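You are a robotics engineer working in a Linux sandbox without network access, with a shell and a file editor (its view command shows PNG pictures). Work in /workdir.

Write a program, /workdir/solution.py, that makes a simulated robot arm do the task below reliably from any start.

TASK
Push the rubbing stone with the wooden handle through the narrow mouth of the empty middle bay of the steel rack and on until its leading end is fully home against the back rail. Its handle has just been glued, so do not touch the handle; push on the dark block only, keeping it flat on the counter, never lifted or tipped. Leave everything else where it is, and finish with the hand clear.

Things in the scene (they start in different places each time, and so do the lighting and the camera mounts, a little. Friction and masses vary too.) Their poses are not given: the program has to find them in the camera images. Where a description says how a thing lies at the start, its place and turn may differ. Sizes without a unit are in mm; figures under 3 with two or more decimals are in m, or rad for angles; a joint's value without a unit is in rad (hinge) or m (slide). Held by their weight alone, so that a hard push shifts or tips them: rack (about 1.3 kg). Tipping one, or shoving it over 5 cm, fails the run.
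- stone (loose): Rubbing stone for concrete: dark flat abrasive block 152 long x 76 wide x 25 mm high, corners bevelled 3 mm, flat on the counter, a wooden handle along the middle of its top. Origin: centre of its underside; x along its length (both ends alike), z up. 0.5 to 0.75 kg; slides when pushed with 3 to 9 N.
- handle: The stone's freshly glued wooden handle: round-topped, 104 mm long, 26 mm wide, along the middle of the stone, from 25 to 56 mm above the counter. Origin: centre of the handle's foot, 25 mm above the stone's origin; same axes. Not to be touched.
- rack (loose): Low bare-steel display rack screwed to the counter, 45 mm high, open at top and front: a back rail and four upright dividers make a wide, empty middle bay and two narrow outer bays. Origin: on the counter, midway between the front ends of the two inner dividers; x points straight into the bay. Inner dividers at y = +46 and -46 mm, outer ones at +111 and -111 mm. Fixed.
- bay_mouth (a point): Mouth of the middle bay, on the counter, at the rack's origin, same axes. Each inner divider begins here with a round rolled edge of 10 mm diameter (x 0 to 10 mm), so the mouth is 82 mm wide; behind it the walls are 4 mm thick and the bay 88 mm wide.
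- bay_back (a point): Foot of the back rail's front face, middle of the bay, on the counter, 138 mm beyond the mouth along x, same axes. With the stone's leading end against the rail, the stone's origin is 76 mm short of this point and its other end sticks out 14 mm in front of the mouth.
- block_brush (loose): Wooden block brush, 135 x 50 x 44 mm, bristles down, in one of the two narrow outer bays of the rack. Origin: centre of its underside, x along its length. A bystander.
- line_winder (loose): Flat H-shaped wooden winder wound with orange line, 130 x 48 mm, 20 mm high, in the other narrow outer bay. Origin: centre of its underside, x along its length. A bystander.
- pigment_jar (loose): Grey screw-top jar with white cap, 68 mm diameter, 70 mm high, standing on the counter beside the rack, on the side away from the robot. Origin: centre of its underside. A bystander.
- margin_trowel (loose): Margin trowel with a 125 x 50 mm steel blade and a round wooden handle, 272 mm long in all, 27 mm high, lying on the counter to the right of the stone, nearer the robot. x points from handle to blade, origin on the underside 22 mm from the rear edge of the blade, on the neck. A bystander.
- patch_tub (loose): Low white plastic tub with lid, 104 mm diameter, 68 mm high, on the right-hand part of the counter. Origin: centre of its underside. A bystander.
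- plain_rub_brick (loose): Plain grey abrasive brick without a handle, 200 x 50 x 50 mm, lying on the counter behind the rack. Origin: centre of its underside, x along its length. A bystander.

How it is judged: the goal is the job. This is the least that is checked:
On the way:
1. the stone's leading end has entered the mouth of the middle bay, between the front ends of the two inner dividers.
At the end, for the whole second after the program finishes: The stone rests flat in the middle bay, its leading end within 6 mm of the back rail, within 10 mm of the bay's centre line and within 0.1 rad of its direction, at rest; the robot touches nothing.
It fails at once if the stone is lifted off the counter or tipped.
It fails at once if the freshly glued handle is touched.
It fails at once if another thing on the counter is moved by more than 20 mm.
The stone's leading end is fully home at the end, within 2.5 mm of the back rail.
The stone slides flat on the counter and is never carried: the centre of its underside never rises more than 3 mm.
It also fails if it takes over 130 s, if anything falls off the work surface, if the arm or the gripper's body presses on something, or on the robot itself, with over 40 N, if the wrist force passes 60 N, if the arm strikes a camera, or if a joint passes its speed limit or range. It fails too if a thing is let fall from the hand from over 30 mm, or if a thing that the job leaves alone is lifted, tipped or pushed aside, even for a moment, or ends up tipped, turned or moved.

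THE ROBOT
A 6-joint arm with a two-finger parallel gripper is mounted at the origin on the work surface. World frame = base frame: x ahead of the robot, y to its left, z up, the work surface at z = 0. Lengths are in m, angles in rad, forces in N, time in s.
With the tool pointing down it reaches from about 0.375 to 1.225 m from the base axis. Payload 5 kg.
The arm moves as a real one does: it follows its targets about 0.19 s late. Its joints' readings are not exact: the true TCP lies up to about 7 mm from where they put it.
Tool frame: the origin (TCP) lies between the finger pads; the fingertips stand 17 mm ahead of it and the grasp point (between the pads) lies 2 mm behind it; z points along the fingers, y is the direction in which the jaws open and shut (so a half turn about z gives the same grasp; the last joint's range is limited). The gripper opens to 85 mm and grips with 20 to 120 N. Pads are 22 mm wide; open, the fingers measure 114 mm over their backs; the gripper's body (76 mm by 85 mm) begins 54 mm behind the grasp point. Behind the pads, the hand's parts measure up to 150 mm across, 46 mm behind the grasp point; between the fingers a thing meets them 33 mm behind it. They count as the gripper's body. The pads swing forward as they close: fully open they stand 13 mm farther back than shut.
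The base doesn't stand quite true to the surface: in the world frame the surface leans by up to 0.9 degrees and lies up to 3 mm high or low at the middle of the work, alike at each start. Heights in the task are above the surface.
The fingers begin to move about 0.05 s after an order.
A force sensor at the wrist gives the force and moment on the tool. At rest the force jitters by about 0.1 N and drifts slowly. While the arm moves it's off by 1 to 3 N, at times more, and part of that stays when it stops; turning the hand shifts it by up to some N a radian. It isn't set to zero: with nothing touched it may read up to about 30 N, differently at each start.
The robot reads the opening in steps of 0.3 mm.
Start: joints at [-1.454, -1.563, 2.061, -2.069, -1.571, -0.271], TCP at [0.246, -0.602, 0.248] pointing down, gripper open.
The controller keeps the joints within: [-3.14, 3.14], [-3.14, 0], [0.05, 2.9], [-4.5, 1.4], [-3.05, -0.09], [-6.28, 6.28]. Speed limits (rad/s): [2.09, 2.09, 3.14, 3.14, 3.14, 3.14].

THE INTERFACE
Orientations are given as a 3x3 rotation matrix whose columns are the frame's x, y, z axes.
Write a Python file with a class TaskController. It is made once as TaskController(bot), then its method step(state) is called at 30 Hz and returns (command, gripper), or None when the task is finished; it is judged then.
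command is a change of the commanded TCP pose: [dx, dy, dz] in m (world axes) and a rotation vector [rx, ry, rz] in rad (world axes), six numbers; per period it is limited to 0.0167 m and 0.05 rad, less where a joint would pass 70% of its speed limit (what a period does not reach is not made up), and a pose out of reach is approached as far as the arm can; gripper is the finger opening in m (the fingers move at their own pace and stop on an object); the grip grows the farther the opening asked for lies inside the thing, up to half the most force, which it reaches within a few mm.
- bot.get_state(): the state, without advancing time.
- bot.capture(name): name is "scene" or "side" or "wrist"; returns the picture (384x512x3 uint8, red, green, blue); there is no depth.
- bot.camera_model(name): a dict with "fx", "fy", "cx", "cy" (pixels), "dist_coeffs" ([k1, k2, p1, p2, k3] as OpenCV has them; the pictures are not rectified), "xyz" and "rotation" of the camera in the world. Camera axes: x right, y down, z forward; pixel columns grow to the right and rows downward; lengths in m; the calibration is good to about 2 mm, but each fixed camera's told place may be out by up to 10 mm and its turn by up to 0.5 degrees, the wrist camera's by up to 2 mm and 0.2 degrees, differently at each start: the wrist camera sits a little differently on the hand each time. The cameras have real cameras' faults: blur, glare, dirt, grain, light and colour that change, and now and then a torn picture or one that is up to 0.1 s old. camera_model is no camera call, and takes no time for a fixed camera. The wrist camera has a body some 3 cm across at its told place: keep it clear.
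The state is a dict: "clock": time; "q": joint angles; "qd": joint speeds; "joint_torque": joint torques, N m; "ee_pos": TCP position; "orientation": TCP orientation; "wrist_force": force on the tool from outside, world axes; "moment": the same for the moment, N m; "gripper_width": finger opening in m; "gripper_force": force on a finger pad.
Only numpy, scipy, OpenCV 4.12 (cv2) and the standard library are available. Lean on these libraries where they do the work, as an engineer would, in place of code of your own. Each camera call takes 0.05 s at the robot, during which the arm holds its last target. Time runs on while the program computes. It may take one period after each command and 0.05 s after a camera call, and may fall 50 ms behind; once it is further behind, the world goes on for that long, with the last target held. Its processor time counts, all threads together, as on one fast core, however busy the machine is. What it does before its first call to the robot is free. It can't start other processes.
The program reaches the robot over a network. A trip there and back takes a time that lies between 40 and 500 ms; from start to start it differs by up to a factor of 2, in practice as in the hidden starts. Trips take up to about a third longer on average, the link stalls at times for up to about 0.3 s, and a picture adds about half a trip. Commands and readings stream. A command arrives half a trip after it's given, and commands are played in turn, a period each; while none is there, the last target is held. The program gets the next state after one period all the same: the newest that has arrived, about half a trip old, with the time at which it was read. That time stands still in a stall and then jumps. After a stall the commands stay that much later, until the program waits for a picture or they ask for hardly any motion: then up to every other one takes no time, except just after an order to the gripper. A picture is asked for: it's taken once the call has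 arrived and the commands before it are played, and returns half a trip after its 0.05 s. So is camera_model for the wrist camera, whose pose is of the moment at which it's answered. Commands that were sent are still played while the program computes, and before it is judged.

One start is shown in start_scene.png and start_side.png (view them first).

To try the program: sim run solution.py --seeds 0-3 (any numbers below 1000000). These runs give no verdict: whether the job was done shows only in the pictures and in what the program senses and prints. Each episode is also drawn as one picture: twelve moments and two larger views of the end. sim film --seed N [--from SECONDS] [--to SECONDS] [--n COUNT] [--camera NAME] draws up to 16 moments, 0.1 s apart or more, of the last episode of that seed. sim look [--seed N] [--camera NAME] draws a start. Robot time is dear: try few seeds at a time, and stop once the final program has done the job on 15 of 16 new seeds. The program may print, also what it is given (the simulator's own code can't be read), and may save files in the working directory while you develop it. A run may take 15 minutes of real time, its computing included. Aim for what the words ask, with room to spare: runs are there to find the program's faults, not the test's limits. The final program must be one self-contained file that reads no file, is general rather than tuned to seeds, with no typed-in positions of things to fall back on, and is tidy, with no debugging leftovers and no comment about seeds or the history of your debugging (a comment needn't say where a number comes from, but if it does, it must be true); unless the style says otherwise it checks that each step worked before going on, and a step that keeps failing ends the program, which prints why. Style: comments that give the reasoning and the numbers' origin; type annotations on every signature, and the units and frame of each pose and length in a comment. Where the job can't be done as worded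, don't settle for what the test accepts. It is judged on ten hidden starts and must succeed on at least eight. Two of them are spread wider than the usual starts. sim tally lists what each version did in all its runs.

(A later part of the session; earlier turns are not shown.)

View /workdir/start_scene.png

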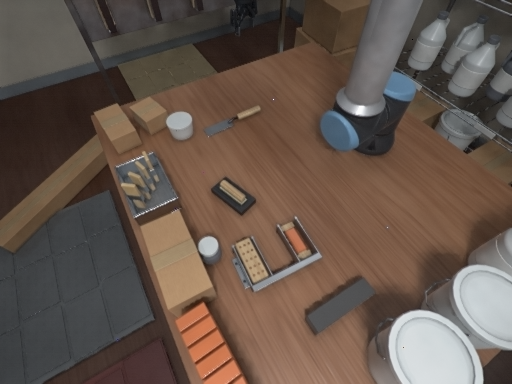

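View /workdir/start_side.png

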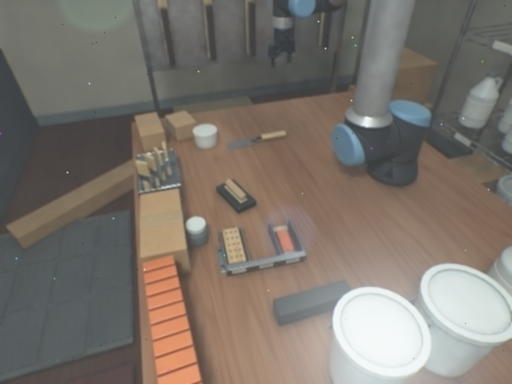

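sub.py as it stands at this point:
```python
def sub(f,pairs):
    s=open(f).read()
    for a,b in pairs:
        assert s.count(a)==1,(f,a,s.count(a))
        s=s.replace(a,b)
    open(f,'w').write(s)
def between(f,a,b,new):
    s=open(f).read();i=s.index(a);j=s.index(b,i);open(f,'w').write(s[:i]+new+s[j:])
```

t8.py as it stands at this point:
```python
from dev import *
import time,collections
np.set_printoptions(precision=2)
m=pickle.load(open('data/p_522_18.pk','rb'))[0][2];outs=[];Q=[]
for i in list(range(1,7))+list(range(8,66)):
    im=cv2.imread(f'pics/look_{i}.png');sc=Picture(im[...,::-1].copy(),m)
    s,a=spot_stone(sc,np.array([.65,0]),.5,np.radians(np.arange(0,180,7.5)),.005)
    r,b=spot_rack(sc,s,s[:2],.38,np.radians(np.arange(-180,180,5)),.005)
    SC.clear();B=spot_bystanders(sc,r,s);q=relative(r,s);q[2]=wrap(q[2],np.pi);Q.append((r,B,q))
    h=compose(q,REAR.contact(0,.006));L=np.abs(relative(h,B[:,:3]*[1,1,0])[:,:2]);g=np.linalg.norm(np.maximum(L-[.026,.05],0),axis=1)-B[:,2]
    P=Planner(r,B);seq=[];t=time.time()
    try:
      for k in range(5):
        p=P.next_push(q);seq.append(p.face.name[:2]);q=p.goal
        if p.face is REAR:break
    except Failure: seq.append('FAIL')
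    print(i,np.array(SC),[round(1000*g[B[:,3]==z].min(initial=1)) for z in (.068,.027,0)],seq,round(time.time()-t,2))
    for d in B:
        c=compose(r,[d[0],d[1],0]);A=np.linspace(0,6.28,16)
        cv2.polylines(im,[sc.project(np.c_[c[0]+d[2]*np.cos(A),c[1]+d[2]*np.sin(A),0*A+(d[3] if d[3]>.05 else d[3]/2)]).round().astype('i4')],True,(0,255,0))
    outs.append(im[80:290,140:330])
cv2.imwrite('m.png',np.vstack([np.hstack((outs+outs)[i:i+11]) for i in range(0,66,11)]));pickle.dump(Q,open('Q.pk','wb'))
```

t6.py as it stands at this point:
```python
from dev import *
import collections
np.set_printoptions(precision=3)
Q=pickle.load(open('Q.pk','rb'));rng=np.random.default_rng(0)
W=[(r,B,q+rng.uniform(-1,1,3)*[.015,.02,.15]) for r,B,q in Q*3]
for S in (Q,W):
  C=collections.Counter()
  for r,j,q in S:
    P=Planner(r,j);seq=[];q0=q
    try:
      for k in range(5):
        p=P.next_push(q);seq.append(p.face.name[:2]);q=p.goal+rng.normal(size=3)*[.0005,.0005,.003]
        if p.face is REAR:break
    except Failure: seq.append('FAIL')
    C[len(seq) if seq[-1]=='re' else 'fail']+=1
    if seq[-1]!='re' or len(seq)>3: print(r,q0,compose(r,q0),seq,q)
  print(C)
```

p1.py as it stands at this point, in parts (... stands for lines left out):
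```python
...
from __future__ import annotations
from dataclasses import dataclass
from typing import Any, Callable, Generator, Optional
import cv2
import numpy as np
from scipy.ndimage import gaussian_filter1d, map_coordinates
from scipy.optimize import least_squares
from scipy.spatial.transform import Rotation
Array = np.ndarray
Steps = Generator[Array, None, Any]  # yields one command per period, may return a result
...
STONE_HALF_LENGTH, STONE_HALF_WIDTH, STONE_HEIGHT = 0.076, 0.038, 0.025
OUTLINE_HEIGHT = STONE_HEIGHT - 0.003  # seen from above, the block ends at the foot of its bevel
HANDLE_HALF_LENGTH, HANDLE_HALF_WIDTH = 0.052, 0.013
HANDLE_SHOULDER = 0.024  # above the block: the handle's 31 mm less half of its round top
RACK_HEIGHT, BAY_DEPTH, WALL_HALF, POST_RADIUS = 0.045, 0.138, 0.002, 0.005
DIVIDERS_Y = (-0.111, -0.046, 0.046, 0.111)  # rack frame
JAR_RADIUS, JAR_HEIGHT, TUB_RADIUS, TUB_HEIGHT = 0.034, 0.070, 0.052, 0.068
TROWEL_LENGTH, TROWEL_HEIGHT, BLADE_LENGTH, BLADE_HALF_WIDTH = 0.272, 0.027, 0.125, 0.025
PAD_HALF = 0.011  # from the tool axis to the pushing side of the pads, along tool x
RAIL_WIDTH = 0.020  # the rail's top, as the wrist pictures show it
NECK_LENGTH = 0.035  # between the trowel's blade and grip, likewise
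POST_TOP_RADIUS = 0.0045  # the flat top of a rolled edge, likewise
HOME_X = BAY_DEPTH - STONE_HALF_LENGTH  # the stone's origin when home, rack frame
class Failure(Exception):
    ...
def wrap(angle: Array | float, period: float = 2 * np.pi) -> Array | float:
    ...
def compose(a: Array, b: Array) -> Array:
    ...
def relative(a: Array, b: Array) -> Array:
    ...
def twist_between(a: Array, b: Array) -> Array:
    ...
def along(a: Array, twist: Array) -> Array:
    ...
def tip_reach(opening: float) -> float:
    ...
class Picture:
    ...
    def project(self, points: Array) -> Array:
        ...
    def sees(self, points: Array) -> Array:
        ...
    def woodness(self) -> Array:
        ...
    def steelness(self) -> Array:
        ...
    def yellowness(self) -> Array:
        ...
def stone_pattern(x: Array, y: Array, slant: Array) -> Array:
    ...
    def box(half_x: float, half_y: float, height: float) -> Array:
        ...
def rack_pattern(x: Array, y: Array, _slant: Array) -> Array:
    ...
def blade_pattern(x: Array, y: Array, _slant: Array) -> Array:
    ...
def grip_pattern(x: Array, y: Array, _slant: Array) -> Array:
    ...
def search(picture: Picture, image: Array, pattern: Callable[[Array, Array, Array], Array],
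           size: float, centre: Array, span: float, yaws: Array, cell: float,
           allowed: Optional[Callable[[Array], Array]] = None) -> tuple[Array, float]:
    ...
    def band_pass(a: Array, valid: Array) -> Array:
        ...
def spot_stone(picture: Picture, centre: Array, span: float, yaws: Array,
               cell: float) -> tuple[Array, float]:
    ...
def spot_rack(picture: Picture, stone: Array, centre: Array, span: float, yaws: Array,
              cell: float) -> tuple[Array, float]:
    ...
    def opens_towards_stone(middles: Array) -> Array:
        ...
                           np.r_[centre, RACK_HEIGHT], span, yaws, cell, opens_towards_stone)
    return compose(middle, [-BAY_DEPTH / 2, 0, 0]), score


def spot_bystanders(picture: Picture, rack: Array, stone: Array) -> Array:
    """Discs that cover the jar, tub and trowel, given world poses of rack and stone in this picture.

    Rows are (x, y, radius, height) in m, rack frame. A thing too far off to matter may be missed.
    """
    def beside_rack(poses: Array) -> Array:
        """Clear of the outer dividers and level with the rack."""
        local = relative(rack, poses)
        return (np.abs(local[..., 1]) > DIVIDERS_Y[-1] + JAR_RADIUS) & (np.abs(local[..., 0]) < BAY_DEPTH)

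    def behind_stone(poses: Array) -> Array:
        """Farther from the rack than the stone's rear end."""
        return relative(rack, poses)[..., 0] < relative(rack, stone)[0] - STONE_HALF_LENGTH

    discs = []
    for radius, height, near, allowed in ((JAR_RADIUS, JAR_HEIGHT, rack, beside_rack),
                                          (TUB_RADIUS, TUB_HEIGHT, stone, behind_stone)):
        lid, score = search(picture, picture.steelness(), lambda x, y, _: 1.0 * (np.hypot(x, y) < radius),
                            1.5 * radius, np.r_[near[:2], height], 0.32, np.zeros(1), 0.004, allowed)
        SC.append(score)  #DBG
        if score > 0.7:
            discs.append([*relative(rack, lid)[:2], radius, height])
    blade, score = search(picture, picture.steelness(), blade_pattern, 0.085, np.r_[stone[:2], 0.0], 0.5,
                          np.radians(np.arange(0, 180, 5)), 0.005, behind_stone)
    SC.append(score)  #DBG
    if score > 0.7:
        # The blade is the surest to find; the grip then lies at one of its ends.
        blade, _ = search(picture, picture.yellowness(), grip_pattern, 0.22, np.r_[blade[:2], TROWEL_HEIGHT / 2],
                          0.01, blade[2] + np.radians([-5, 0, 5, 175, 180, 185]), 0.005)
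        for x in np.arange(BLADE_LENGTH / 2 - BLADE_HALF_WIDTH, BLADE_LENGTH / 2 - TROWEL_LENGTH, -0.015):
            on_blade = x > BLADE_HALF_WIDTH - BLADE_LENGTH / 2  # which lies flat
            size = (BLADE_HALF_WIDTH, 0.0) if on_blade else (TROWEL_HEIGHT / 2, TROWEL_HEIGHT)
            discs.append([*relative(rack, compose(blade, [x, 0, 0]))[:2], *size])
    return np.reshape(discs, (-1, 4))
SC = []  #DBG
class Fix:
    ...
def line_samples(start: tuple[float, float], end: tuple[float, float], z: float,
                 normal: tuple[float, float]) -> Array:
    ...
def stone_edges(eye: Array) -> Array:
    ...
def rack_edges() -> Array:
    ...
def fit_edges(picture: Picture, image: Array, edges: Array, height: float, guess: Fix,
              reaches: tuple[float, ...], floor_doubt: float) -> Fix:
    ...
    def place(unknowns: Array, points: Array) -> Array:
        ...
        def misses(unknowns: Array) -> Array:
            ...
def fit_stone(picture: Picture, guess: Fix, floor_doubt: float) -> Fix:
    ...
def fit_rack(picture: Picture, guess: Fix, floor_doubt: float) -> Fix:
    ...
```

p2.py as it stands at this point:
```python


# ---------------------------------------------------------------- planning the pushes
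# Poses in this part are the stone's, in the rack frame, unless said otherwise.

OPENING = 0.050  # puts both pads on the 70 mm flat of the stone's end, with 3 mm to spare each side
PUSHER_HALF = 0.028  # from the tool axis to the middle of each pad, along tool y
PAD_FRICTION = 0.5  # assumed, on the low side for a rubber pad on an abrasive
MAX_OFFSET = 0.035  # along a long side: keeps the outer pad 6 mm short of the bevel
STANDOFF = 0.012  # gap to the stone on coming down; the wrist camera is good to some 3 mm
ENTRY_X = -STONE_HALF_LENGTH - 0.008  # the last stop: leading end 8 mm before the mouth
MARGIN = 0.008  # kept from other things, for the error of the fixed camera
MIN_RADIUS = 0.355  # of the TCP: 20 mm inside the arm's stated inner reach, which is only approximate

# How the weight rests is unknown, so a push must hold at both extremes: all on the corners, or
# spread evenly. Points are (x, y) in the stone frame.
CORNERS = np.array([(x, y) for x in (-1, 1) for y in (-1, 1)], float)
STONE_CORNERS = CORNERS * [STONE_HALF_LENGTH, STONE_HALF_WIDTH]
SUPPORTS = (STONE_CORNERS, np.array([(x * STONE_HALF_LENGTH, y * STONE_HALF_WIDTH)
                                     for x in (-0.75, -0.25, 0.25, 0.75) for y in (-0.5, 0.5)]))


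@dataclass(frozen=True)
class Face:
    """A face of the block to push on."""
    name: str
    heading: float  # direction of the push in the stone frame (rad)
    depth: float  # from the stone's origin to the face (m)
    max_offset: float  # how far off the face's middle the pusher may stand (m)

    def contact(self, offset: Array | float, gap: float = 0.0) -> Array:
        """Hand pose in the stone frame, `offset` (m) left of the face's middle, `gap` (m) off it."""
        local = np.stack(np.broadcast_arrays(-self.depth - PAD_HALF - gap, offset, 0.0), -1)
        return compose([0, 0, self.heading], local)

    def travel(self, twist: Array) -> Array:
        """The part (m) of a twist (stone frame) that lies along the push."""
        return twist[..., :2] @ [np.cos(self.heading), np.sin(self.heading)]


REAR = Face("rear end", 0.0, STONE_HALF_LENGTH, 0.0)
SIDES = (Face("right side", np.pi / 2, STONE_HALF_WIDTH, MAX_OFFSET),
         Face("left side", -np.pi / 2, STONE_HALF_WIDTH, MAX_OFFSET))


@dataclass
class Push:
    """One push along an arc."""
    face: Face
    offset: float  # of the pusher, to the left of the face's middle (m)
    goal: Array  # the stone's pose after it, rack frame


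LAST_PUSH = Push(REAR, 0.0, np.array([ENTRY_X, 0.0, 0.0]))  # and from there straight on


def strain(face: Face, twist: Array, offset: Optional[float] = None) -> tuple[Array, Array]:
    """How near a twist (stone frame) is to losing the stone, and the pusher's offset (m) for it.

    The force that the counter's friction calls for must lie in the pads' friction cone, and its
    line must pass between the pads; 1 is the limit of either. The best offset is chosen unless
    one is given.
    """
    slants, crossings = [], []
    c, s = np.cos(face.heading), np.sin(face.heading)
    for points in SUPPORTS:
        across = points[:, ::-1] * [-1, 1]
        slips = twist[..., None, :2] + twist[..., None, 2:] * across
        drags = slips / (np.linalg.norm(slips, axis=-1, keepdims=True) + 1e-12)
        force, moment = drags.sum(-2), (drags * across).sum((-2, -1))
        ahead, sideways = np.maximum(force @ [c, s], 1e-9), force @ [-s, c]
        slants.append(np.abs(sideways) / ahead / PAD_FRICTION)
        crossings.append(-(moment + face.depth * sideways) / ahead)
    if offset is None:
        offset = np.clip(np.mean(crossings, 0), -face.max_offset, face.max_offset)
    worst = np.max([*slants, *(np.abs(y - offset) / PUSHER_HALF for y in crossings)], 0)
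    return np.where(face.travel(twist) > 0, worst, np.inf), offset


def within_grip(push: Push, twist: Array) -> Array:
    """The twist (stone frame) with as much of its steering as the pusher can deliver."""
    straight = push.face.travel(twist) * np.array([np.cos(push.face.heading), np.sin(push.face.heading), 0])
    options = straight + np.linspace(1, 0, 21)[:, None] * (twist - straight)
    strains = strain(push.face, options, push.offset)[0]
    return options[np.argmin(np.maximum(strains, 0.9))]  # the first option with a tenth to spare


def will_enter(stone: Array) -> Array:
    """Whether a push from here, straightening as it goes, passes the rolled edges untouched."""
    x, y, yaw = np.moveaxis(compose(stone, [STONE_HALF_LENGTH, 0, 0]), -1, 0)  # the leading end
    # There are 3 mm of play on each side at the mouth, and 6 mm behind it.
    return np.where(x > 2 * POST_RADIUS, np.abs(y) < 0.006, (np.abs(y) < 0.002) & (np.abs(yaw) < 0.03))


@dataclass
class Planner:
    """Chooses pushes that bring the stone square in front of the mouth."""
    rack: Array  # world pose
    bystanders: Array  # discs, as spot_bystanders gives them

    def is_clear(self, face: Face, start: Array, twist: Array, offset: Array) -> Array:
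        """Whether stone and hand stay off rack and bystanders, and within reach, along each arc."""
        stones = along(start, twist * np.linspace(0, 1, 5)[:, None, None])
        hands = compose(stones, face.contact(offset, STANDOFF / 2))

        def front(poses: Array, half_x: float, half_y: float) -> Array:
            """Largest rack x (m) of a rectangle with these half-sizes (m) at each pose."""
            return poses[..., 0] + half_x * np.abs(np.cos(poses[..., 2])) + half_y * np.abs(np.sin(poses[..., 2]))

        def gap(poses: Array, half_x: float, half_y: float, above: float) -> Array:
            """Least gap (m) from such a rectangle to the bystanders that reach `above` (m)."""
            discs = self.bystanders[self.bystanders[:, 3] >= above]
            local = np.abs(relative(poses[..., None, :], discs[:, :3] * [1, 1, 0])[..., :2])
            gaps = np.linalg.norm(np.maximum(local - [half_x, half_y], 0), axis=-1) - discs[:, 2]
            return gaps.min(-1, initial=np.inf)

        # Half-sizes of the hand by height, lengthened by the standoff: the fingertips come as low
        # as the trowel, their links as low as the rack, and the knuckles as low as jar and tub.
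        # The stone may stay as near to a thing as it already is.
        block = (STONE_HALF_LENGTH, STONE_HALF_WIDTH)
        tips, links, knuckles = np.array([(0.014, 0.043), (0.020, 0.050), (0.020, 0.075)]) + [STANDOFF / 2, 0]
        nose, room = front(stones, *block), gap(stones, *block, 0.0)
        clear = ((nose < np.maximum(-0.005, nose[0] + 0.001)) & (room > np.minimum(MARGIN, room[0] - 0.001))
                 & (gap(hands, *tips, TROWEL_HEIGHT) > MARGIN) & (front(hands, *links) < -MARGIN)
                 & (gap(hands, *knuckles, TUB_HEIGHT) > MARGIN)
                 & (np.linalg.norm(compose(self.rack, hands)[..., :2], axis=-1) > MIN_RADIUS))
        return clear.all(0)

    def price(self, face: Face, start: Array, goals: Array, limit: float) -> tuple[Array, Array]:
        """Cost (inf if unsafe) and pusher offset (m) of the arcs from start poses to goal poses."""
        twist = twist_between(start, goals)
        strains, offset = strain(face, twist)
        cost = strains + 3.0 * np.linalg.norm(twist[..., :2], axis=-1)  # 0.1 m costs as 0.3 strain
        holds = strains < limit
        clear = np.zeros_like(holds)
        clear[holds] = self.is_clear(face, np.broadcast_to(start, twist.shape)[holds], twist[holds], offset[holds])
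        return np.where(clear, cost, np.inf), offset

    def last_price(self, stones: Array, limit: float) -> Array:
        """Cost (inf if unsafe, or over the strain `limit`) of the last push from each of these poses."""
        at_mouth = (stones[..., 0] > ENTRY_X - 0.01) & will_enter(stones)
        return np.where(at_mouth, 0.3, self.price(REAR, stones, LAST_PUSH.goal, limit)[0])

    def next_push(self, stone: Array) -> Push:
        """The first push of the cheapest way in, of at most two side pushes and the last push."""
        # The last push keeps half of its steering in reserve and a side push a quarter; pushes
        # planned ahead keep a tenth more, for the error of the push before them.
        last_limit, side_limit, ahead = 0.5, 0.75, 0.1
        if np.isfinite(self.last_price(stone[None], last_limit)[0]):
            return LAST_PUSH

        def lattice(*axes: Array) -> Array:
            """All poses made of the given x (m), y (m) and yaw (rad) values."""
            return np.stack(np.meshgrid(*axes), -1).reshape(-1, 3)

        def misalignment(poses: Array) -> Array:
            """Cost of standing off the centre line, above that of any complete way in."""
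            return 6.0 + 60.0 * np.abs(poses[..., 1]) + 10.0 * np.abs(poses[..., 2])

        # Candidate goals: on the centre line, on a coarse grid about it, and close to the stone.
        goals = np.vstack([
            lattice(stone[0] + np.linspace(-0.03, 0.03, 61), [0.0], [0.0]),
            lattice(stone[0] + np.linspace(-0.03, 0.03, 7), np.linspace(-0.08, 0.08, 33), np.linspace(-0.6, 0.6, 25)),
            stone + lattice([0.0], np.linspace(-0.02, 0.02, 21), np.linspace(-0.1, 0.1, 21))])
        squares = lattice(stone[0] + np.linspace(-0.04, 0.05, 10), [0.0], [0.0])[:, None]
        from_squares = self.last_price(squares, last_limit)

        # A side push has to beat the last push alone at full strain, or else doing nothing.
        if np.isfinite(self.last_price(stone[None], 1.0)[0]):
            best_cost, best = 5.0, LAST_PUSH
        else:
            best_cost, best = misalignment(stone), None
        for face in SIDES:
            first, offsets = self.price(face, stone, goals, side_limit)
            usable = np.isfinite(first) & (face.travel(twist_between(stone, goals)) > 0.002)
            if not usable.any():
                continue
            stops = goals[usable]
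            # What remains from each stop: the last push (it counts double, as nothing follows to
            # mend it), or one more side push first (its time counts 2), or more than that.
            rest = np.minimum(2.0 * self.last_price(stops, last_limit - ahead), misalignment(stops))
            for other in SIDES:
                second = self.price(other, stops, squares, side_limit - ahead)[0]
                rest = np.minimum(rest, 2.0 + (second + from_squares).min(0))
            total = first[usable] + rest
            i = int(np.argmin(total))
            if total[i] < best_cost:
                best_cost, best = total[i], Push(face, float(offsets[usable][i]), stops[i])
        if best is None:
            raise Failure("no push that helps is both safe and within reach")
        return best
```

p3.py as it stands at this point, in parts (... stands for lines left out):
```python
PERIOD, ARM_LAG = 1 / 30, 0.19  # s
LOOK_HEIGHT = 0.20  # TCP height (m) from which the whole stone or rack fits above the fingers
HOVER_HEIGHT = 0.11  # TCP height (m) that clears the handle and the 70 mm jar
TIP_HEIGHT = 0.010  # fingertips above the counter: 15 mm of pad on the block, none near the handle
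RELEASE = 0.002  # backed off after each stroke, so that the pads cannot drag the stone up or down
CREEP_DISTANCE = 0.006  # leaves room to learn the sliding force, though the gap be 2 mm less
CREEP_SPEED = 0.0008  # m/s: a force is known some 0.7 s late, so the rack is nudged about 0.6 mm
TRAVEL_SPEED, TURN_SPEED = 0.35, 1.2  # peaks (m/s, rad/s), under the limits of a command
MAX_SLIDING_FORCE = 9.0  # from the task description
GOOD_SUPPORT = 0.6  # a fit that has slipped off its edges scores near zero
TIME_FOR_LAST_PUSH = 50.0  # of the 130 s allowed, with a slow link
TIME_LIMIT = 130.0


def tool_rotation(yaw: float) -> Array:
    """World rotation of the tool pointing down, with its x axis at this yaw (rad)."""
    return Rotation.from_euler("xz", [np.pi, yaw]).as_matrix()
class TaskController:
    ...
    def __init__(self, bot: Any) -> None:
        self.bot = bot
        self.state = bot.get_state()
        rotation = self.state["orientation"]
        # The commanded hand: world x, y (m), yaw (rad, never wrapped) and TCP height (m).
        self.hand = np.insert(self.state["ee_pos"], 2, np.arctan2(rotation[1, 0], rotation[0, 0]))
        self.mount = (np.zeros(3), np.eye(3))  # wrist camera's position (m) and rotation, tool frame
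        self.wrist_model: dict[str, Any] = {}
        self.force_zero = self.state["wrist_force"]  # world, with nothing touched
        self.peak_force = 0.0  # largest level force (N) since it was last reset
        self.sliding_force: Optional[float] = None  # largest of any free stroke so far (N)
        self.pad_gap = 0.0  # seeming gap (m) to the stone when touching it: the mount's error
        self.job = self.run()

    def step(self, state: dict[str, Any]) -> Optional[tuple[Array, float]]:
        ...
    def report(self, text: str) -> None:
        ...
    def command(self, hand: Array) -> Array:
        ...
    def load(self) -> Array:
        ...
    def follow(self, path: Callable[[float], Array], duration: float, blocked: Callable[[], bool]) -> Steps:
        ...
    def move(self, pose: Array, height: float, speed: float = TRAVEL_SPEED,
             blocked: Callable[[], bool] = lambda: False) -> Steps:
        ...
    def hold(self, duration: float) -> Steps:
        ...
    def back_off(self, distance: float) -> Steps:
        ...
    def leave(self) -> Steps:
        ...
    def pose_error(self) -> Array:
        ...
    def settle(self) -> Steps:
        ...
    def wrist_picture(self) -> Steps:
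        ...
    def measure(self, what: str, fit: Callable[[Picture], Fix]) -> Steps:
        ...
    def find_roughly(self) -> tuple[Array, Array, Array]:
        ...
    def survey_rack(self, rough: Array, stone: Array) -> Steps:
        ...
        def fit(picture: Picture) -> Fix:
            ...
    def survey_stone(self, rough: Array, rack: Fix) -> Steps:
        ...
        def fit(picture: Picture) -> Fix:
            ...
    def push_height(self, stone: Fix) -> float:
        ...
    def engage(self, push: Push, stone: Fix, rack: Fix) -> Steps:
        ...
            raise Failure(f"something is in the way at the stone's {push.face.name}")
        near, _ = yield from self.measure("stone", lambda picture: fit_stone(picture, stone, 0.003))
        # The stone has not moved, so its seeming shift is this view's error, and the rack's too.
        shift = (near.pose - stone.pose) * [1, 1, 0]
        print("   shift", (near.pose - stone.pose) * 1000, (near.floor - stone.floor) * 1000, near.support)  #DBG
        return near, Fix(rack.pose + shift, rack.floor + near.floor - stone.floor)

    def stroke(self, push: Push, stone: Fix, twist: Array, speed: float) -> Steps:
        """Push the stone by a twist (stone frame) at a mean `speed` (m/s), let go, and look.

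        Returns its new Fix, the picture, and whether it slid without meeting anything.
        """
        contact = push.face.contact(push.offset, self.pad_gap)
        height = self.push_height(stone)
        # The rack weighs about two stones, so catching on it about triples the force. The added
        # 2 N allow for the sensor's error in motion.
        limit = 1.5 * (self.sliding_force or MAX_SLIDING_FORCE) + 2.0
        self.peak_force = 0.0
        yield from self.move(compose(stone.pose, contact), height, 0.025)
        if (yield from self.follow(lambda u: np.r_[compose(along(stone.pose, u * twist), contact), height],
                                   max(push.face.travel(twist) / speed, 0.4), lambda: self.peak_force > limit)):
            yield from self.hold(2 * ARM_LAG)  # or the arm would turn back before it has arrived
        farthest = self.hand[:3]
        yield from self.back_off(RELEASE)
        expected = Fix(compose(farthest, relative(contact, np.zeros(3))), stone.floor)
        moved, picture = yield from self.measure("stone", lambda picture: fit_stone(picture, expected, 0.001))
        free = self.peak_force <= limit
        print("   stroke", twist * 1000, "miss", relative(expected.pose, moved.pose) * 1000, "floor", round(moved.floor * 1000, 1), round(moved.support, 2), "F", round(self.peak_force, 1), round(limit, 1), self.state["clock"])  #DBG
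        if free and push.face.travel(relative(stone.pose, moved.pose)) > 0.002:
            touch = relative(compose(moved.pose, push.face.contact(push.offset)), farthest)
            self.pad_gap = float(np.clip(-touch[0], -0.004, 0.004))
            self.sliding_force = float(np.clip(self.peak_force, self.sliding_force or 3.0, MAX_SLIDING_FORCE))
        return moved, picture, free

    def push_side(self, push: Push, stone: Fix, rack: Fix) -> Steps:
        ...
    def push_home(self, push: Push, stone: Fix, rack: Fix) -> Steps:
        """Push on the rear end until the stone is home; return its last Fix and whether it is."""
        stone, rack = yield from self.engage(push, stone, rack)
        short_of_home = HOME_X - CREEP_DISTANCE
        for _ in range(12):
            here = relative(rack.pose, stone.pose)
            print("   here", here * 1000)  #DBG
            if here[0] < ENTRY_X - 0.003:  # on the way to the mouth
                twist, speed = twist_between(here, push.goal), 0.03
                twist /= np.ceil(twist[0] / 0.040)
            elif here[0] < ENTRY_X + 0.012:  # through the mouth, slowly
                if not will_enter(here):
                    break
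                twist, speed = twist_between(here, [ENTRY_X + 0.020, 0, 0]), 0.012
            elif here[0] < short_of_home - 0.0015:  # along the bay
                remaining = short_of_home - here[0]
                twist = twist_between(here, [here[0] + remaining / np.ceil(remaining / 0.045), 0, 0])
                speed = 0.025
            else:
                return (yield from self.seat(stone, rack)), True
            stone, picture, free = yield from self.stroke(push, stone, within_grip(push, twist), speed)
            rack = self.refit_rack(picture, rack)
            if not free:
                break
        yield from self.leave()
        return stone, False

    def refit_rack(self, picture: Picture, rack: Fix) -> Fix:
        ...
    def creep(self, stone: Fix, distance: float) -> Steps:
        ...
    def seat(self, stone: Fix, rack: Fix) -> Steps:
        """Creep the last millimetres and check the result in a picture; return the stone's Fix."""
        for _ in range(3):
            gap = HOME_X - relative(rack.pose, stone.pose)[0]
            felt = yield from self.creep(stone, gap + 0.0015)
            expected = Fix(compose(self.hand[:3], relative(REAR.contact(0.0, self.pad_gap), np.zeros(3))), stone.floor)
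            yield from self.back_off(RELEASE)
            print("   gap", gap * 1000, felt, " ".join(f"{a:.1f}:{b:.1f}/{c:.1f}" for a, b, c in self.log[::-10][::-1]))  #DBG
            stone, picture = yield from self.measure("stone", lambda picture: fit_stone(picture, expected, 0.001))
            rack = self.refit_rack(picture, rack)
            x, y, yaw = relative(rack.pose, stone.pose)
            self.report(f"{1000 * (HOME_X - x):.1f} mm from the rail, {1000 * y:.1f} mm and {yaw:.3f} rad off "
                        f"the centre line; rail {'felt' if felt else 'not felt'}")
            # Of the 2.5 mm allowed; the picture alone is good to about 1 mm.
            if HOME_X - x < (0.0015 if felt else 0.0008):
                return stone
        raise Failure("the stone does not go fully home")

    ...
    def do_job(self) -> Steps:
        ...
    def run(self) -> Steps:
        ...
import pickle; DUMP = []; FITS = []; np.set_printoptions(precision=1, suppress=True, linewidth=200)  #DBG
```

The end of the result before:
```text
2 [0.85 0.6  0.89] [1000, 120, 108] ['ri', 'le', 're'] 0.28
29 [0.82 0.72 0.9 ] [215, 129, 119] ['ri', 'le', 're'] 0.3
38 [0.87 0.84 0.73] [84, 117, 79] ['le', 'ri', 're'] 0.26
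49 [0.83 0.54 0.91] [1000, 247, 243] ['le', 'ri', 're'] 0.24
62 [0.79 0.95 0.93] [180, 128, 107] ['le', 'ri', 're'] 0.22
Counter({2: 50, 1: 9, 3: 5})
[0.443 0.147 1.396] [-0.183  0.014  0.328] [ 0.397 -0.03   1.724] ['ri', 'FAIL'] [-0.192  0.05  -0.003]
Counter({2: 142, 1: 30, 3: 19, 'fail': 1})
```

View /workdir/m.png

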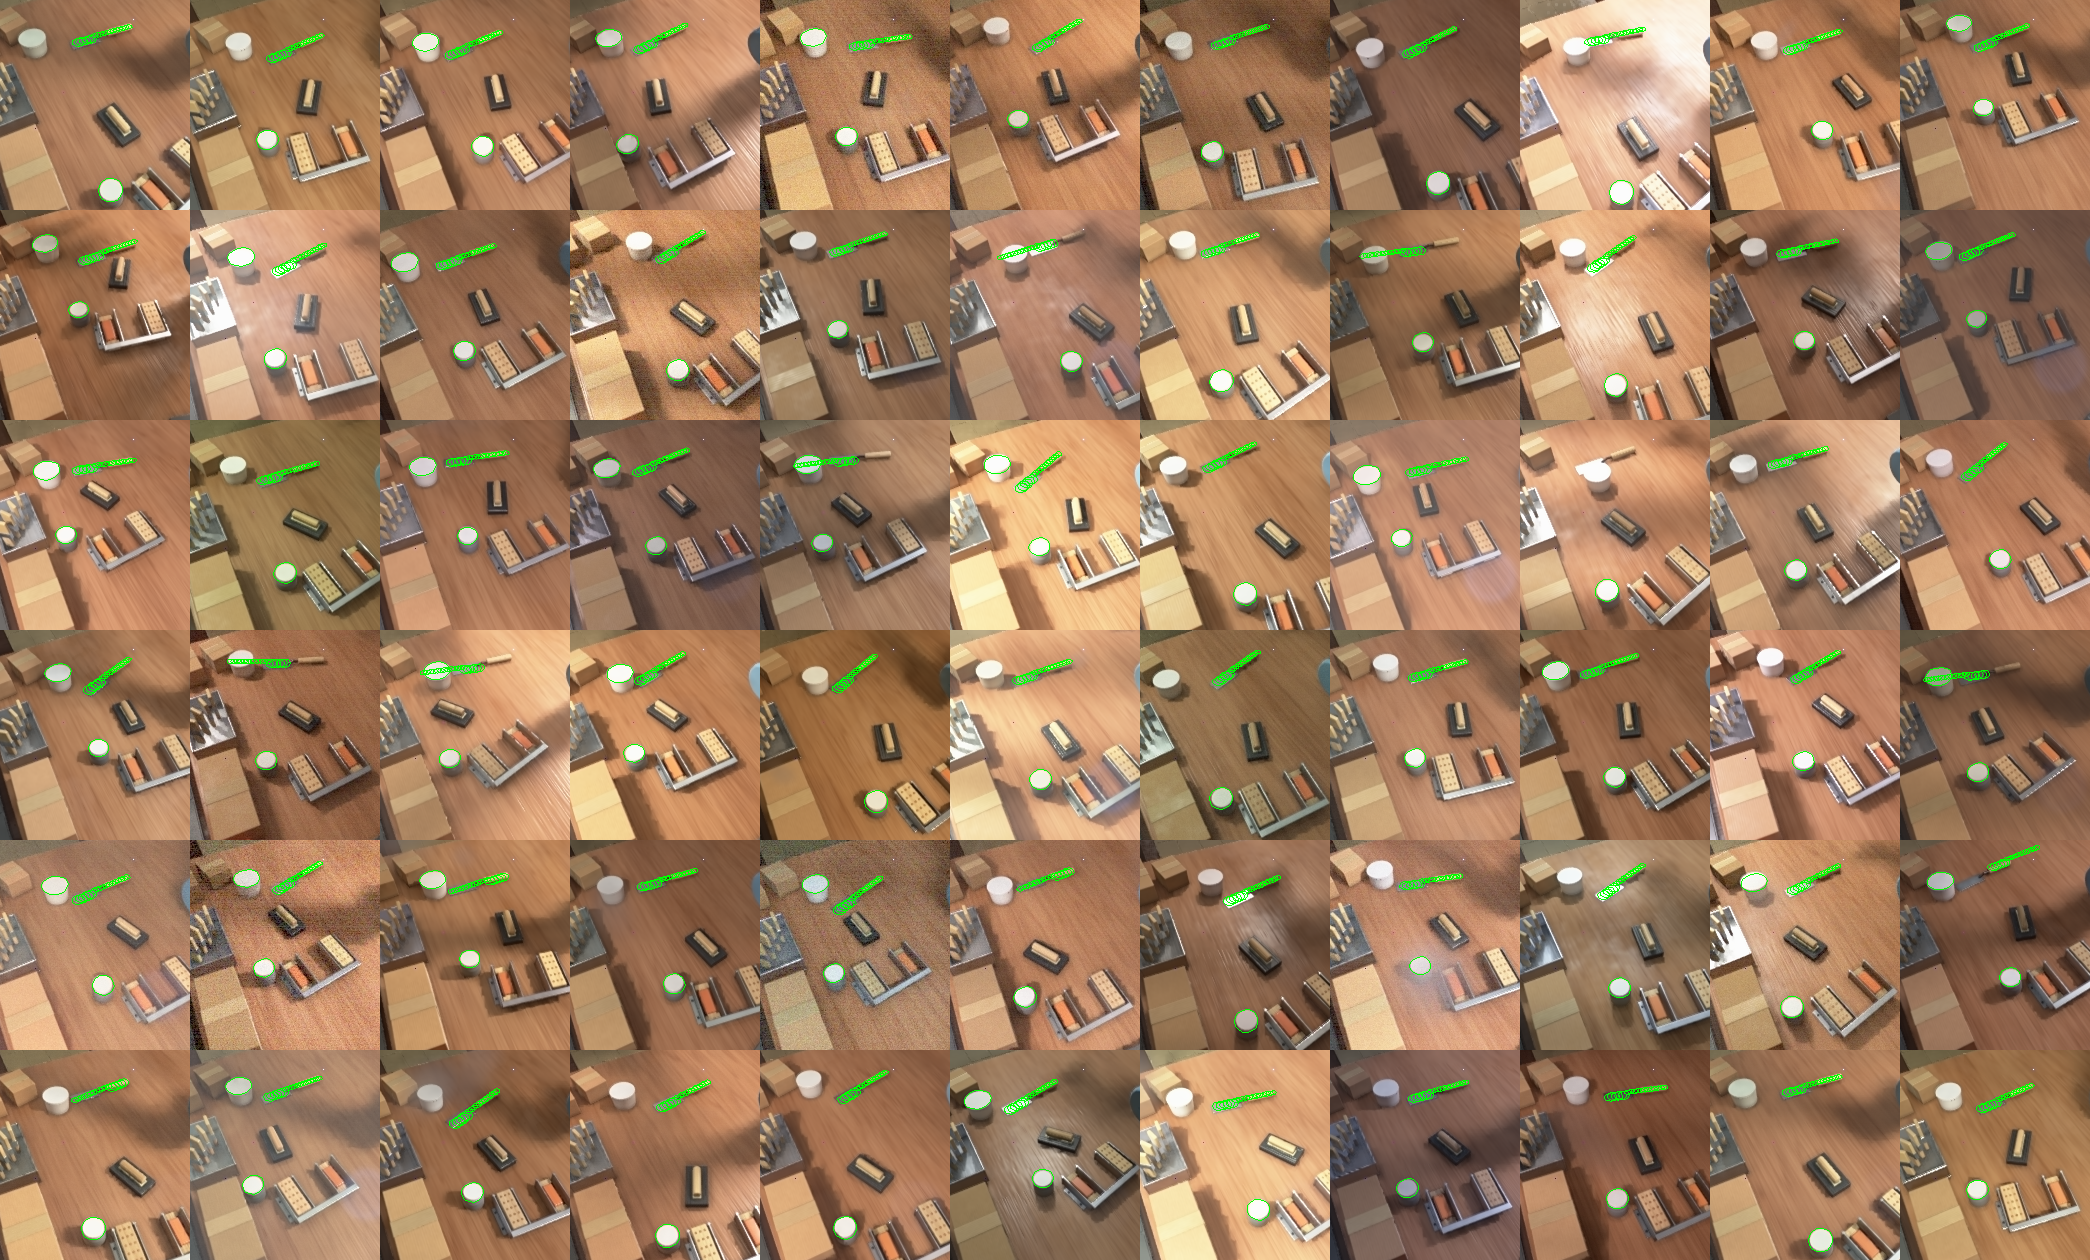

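```bash
cd /workdir; python3 - <<'E'
from sub import *
sub('p1.py',[('height], 0.32, np.zeros(1), 0.004, allowed)','height], 0.55, np.zeros(1), 0.004, allowed)'),
('175, 180, 185]), 0.005)','175, 180, 185]), 0.005, grip_off_tub)'),
('''    discs = []
''','''    def grip_off_tub(blades: Array) -> Array:
        """The grip of a trowel with its blade here would be well clear of the discs found so far."""
        grips = relative(rack, compose(blades, [BLADE_LENGTH - TROWEL_LENGTH, 0, 0]))[..., None, :2]
        return np.all(np.linalg.norm(grips - np.reshape(discs, (-1, 4))[:, :2], axis=-1) > 2 * TUB_RADIUS, -1)

    discs: list[list[float]] = []
'''),(' A thing too far off to matter may be missed.',' What is not made out is left out.')])
sub('p2.py',[('''            # mend it), or one more side push first (its time counts 2), or more than that.
            rest = np.minimum(2.0 * self.last_price(stops, last_limit - ahead), misalignment(stops))
''','''            # mend it), the same with no reserve, more pushes yet, or one more side push (its time
            # counts 2).
            rest = np.min([2.0 * self.last_price(stops, last_limit - ahead),
                           4.5 + self.last_price(stops, 1.0 - ahead), misalignment(stops)], 0)
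''')])
sub('p3.py',[('''            rack = self.refit_rack(picture, rack)
            x, y, yaw = relative(rack.pose, stone.pose)
''','''            before, rack = rack, self.refit_rack(picture, rack)
            nudge = relative(before.pose, rack.pose)[0]
            x, y, yaw = relative(rack.pose, stone.pose)
'''),("""rail {'felt' if felt else 'not felt'}")""","""rail {'felt' if felt else 'not felt'}, nudged {1000 * nudge:.1f} mm")"""),
('TIME_FOR_LAST_PUSH = 50.0','TIME_FOR_LAST_PUSH = 45.0')])
E
cat p1.py p2.py p3.py > dev.py; python3 t8.py | grep -E "FAIL"; python3 t6.py; for s in 11 35 48; do sim run dev.py --seeds $s | grep -v -E '  here|  gap'| cut -c1-200; done
```

View /workdir/m.png

```text
Counter({2: 50, 1: 9, 3: 5})
[0.443 0.147 1.396] [-0.183  0.014  0.328] [ 0.397 -0.03   1.724] ['ri', 'FAIL'] [-0.192  0.05  -0.003]
Counter({2: 142, 1: 30, 3: 19, 'fail': 1})
seed 11: ran (70.07 s, 0.62 s of it while the program computed)
  peaks (forces smoothed over 0.04 s; joint_speed as a share of its limit): {'wrist_N': 4.59, 'joint_speed': 0.37}
  printed:
       9.3 s  stone at -197.0, 31.2 mm, -0.372 rad from the mouth; pushing its left side
       goal [-197.   -5.    0.] -0.0344525231341405 floors 1.0752412363387447 3.1744849013928405 [ 0.5 -0.   1.4] 1.0 1.0
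       shift [-3.4  1.8  1.6] -1.093169861801191 1.0
       stroke [  4.  -21.4 222.1] miss [0.2 1.7 0.9] floor -0.1 1.0 F 3.1 15.5 18.5417
       stroke [  2.4 -16.  147.1] miss [0.1 0.  0.6] floor 0.0 1.0 F 3.8 6.7 21.0333
      25.6 s  stone at -196.4, -4.5 mm, -0.002 rad from the mouth; pushing its rear end
       goal [-84.   0.   0.] 0.0 floors 0.7724539735458822 3.1744849013928405 [ 0.5 -0.   1.4] 1.0 1.0
       shift [-0.2  0.6  0.3] -1.0604480190093344 1.0
       stroke [37.5  1.5  0.5] miss [-0.4 -0.3 -0.8] floor -0.1 1.0 F 2.8 7.7 34.1333
       stroke [37.7  1.7  0.9] miss [-0.1 -0.3  0. ] floor 0.1 1.0 F 2.6 7.7 37.3167
       stroke [37.7  2.   0.9] miss [ 0.2 -0.3  0.2] floor 0.4 1.0 F 2.8 7.7 40.5333
       stroke [19.8  0.3 -0.2] miss [ 0.2 -0.1  0.4] floor 0.5 1.0 F 2.6 7.7 44.0583
       stroke [39.9  0.1 -0.4] miss [-0.1 -0.3  0.1] floor 0.8 1.0 F 3.0 7.7 47.725
       stroke [40.   0.3 -0.1] miss [ 0.1 -0.5 -1.7] floor 1.4 1.0 F 3.0 7.7 51.1917
       rack refit [-0.6  0.2 -1.5] 1.6203708366737888 2.1140368823835063 1.0
       stroke [39.3  0.7  0.2] miss [ 0.2 -0.7 -3.5] floor 2.1 1.0 F 3.4 7.7 54.8167
       rack refit [ 0.6  0.  -1.4] 2.0370581216609325 1.6203708366737888 1.0
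       rack refit [ 0.3  0.1 -0. ] 2.0368662575030796 2.0370581216609325 1.0
      64.9 s  0.3 mm from the rail, -0.9 mm and -0.003 rad off the centre line; rail felt, nudged 0.3 mm
      64.9 s  the stone is home
    dump r_495_-27
seed 11 drawn, picture: /workdir/pics/film_14_11.png
1 run
seed 35: ran (69.87 s, 0.81 s of it while the program computed)
  peaks (forces smoothed over 0.04 s; joint_speed as a share of its limit): {'wrist_N': 3.99, 'joint_speed': 0.36}
  printed:
       9.2 s  stone at -199.2, -34.1 mm, 0.409 rad from the mouth; pushing its right side
       goal [-189.2   20.  -150. ] 0.035 floors 1.0136426589492618 2.8106404704722405 [ 0.6 -0.   1.8] 1.0 0.9951923076923077
       shift [-0.5  4.  -1. ] 0.28878596065732076 0.9245283018867925
       stroke [  10.3   31.9 -334.6] miss [-0.5 -1.2  0.9] floor 0.6 1.0 F 2.9 15.5 19.2667
       stroke [   7.2   22.5 -224. ] miss [-0.3  0.   1.2] floor 0.2 1.0 F 2.0 6.5 21.8833
      26.2 s  stone at -188.4, 20.9 mm, -0.147 rad from the mouth; pushing its rear end
       goal [-84.   0.   0.] 0.0 floors 0.7002703634331962 2.8106404704722405 [ 0.6 -0.   1.8] 1.0 0.9951923076923077
       shift [ 0.3  0.6 -2.2] -0.6866878870998676 1.0
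       stroke [35.2 -4.4 49.8] miss [-0.5 -0.1  0.3] floor 0.2 0.98 F 2.6 6.5 34.6917
       stroke [35.5 -4.3 49.7] miss [-0.  -0.   0.3] floor 0.4 1.0 F 2.6 6.5 37.725
       stroke [35.5 -4.3 49.3] miss [ 0.1 -0.   1.5] floor 0.6 0.97 F 2.7 6.5 40.9167
       stroke [19.9 -0.  -1.5] miss [0.  0.  1.1] floor 0.7 0.92 F 2.4 6.5 44.425
       stroke [40.  -0.  -1.1] miss [-0.1 -0.1  1.2] floor 0.9 1.0 F 2.1 6.5 48.1
       stroke [40.1  0.  -1.2] miss [-0.1 -0.2 -0.5] floor 1.3 1.0 F 2.4 6.5 51.725
       rack refit [-0.   0.1 -1.7] 1.6260276404223075 2.123952583372373 0.9117647058823529
       stroke [40.1  0.2 -1.2] miss [ 0.5 -0.4 -1. ] floor 2.1 1.0 F 2.1 6.5 55.25
       rack refit [ 0.4 -0.1  0.4] 1.8520735830604151 1.6260276404223075 1.0
       rack refit [ 0.3  0.1 -0.7] 1.90544111509372 1.8520735830604151 1.0
      64.6 s  -0.2 mm from the rail, -0.6 mm and 0.000 rad off the centre line; rail felt, nudged 0.3 mm
      64.6 s  the stone is home
    dump r_570_-12
seed 35 drawn, picture: /workdir/pics/film_15_35.png
1 run
seed 48: ran (62.66 s, 0.78 s of it while the program computed)
  peaks (forces smoothed over 0.04 s; joint_speed as a share of its limit): {'wrist_N': 5.27, 'joint_speed': 0.37}
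  printed:
       8.6 s  stone at -160.9, 26.2 mm, 0.027 rad from the mouth; pushing its left side
       goal [-160.9    0.     0. ] 0.001477222525402338 floors 0.5617472249824333 3.613382939092587 [0.6 0.  1.7] 1.0 1.0
       shift [ 3.2 -1.2 -0.5] 1.6264119483277404 1.0
       stroke [ -0.2 -15.7 -16.1] miss [-0.2 -1.4  0.4] floor 2.1 1.0 F 2.4 15.5 17.4333
       stroke [  0.1  -9.  -11.2] miss [-0.1 -0.1  0.8] floor 2.2 1.0 F 3.9 6.5 19.5667
      23.9 s  stone at -160.9, -0.8 mm, -0.002 rad from the mouth; pushing its rear end
       goal [-84.   0.   0.] 0.0 floors 0.8746617482734941 3.613382939092587 [0.6 0.  1.7] 1.0 1.0
       shift [0.2 0.2 1.5] -0.2607943420813198 1.0
       stroke [38.5  0.4  0.1] miss [-0.4 -0.2 -1.3] floor 0.8 1.0 F 2.9 7.8 31.675
       stroke [38.8  0.7  1.4] miss [ 0.  -0.2 -0.6] floor 1.0 1.0 F 3.0 7.8 34.7083
       stroke [20.   0.2  0.6] miss [ 0.6 -0.2 -0.8] floor 1.1 1.0 F 2.4 7.8 38.1583
       stroke [39.8  0.2  0.8] miss [-0.5 -0.2 -0.5] floor 1.3 0.98 F 3.1 7.8 41.5083
       stroke [40.1  0.3  0.5] miss [ 0.1 -0.3 -0.8] floor 1.7 1.0 F 2.7 7.8 44.8167
       rack refit [-0.5  0.2 -2.7] 2.3065981956327115 3.352588597011267 1.0
       stroke [39.4  0.5 -1.8] miss [ 0.4 -0.5 -1.5] floor 2.8 0.94 F 2.7 7.8 48.1583
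       rack refit [0.4 0.  0.3] 2.6695657464295417 2.3065981956327115 1.0
       rack refit [ 0.3  0.1 -0.4] 2.7455934223297658 2.6695657464295417 0.9900990099009901
      57.8 s  0.0 mm from the rail, -0.7 mm and -0.000 rad off the centre line; rail felt, nudged 0.3 mm
      57.8 s  the stone is home
    dump r_560_4
seed 48 drawn, picture: /workdir/pics/film_16_48.png
1 run
```

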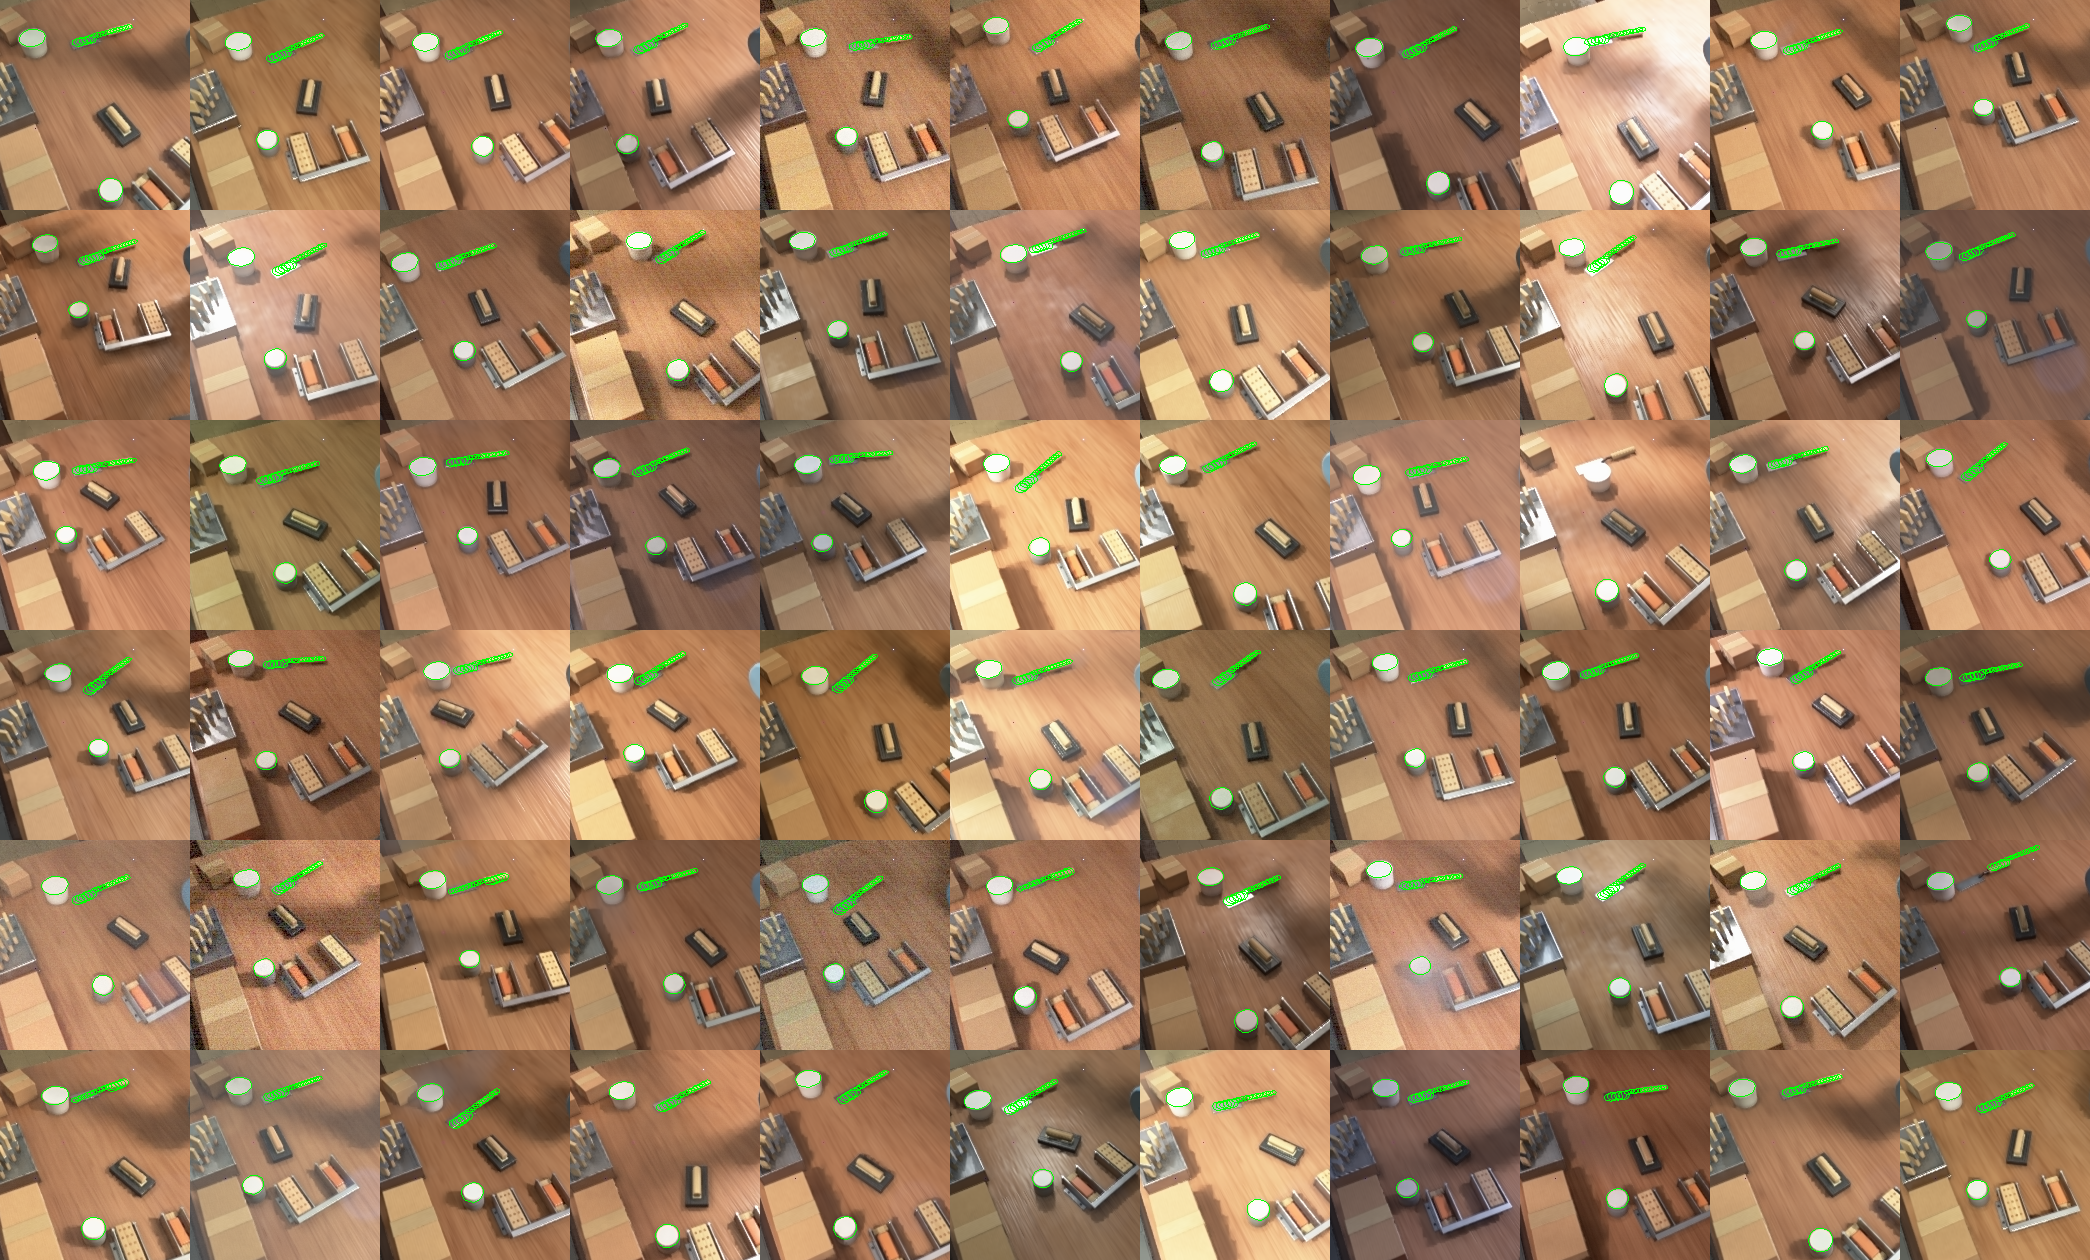

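```bash
cd /workdir; python3 - <<'E'
from sub import *
sub('p3.py',[
('''twist: Array, speed: float) -> Steps:
        """Push the stone by a twist (stone frame) at a mean `speed` (m/s), let go, and look.

''','''twist: Array, speed: float, at_rack: bool = False) -> Steps:
        """Push the stone by a twist (stone frame) at a mean `speed` (m/s), let go, and look.

'''),
('''        # The rack weighs about two stones, so catching on it about triples the force. The added
        # 2 N allow for the sensor's error in motion.
        limit = 1.5 * (self.sliding_force or MAX_SLIDING_FORCE) + 2.0
''','''        # The rack weighs about two stones, so catching on it about triples the force learnt in the
        # open. The added 2 N allow for the sensor's error in motion.
        limit = 1.5 * (self.sliding_force if at_rack and self.sliding_force else MAX_SLIDING_FORCE) + 2.0
'''),
('''            if here[0] < ENTRY_X - 0.003:  # on the way to the mouth
''','''            at_rack = here[0] >= ENTRY_X - 0.003
            if not at_rack:  # on the way to the mouth
'''),
('within_grip(push, twist), speed)','within_grip(push, twist), speed, at_rack)'),
("self.sliding_force: Optional[float] = None  # largest of any free stroke so far (N)","self.sliding_force = 0.0  # largest of any free stroke so far (N)"),
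("float(np.clip(self.peak_force, self.sliding_force or 3.0, MAX_SLIDING_FORCE))","max(self.sliding_force, np.clip(self.peak_force, *SLIDING_FORCES))"),
("else MAX_SLIDING_FORCE","else SLIDING_FORCES[1]"),
("MAX_SLIDING_FORCE = 9.0  # from the task description","SLIDING_FORCES = (3.0, 9.0)  # the stone's least and most (N), from the task description"),
])
E
cat p1.py p2.py p3.py > dev.py
python3 - <<'E'
s=open('dev.py').read()
a="        short_of_home = HOME_X - CREEP_DISTANCE\n"
open('fault.py','w').write(s.replace(a,a+"        if not hasattr(self,'f'): self.f=1; rack=Fix(compose(rack.pose,[0,.007,0]),rack.floor)\n"))
E
sim run fault.py --seeds 6 | grep -v '  gap' | cut -c1-200; sim film --seed 48 --from 0 --to 62 --n 4 --camera scene;  sim film --seed 11 --from 0 --to 69 --n 4 --camera scene
```

```text
seed 6: ran (48.69 s, 0.55 s of it while the program computed)
  peaks (forces smoothed over 0.04 s; joint_speed as a share of its limit): {'wrist_N': 4.7, 'joint_speed': 0.3}
  printed:
       8.5 s  stone at -137.8, 10.0 mm, -0.168 rad from the mouth; pushing its rear end
       goal [-84.   0.   0.] 0.0 floors 3.123864029382681 5.974620794282494 [0.6 0.  1.5] 1.0 1.0
       shift [ 0.2  0.3 -1.5] -0.725157381927452 1.0
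       here [-137.8    3.  -170. ]
       stroke [27.   0.8 85. ] miss [-0.7 -0.2 -2. ] floor 2.5 1.0 F 2.6 15.5 16.3583
       here [-111.7    0.3  -87. ]
       stroke [27.6  0.9 87. ] miss [ 0.1 -0.2 -0.6] floor 2.5 0.83 F 3.2 15.5 19.1833
       here [-83.9  -0.2  -0.6]
       stroke [19.9  0.2  0.6] miss [ 0.4 -0.8 -7.6] floor 2.6 0.92 F 5.1 6.9 22.6583
       here [-63.6  -0.8  -7.6]
       stroke [39.9  1.   7.6] miss [  0.1  -1.3 -13.1] floor 3.0 1.0 F 3.5 9.7 26.1
       here [-23.6  -1.3 -13.1]
       stroke [39.8  1.6 13.1] miss [ -0.   -1.8 -19.2] floor 3.0 0.91 F 3.6 9.7 29.5667
       rack refit [  1.6  -4.8 -18.1] 4.461486570129715 5.249463412355042 1.0
       here [14.4  3.2 -1.1]
       stroke [41.6 -3.2  1.1] miss [ 0.  -0.7  1.3] floor 4.6 0.91 F 3.6 9.7 33.2583
       rack refit [ 0.4  0.  -0.1] 4.824938745046026 4.461486570129715 1.0
       here [55.6 -0.7  1.4]
       rack refit [ 0.4 -0.   0.8] 4.895626680236485 4.824938745046026 1.0
      43.6 s  -0.1 mm from the rail, -0.9 mm and 0.001 rad off the centre line; rail felt, nudged 0.4 mm
      43.6 s  the stone is home
    dump r_557_20
seed 6 drawn, picture: /workdir/pics/film_17_6.png
1 run
picture: /workdir/pics/part_1_48.png
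picture: /workdir/pics/part_2_11.png
```

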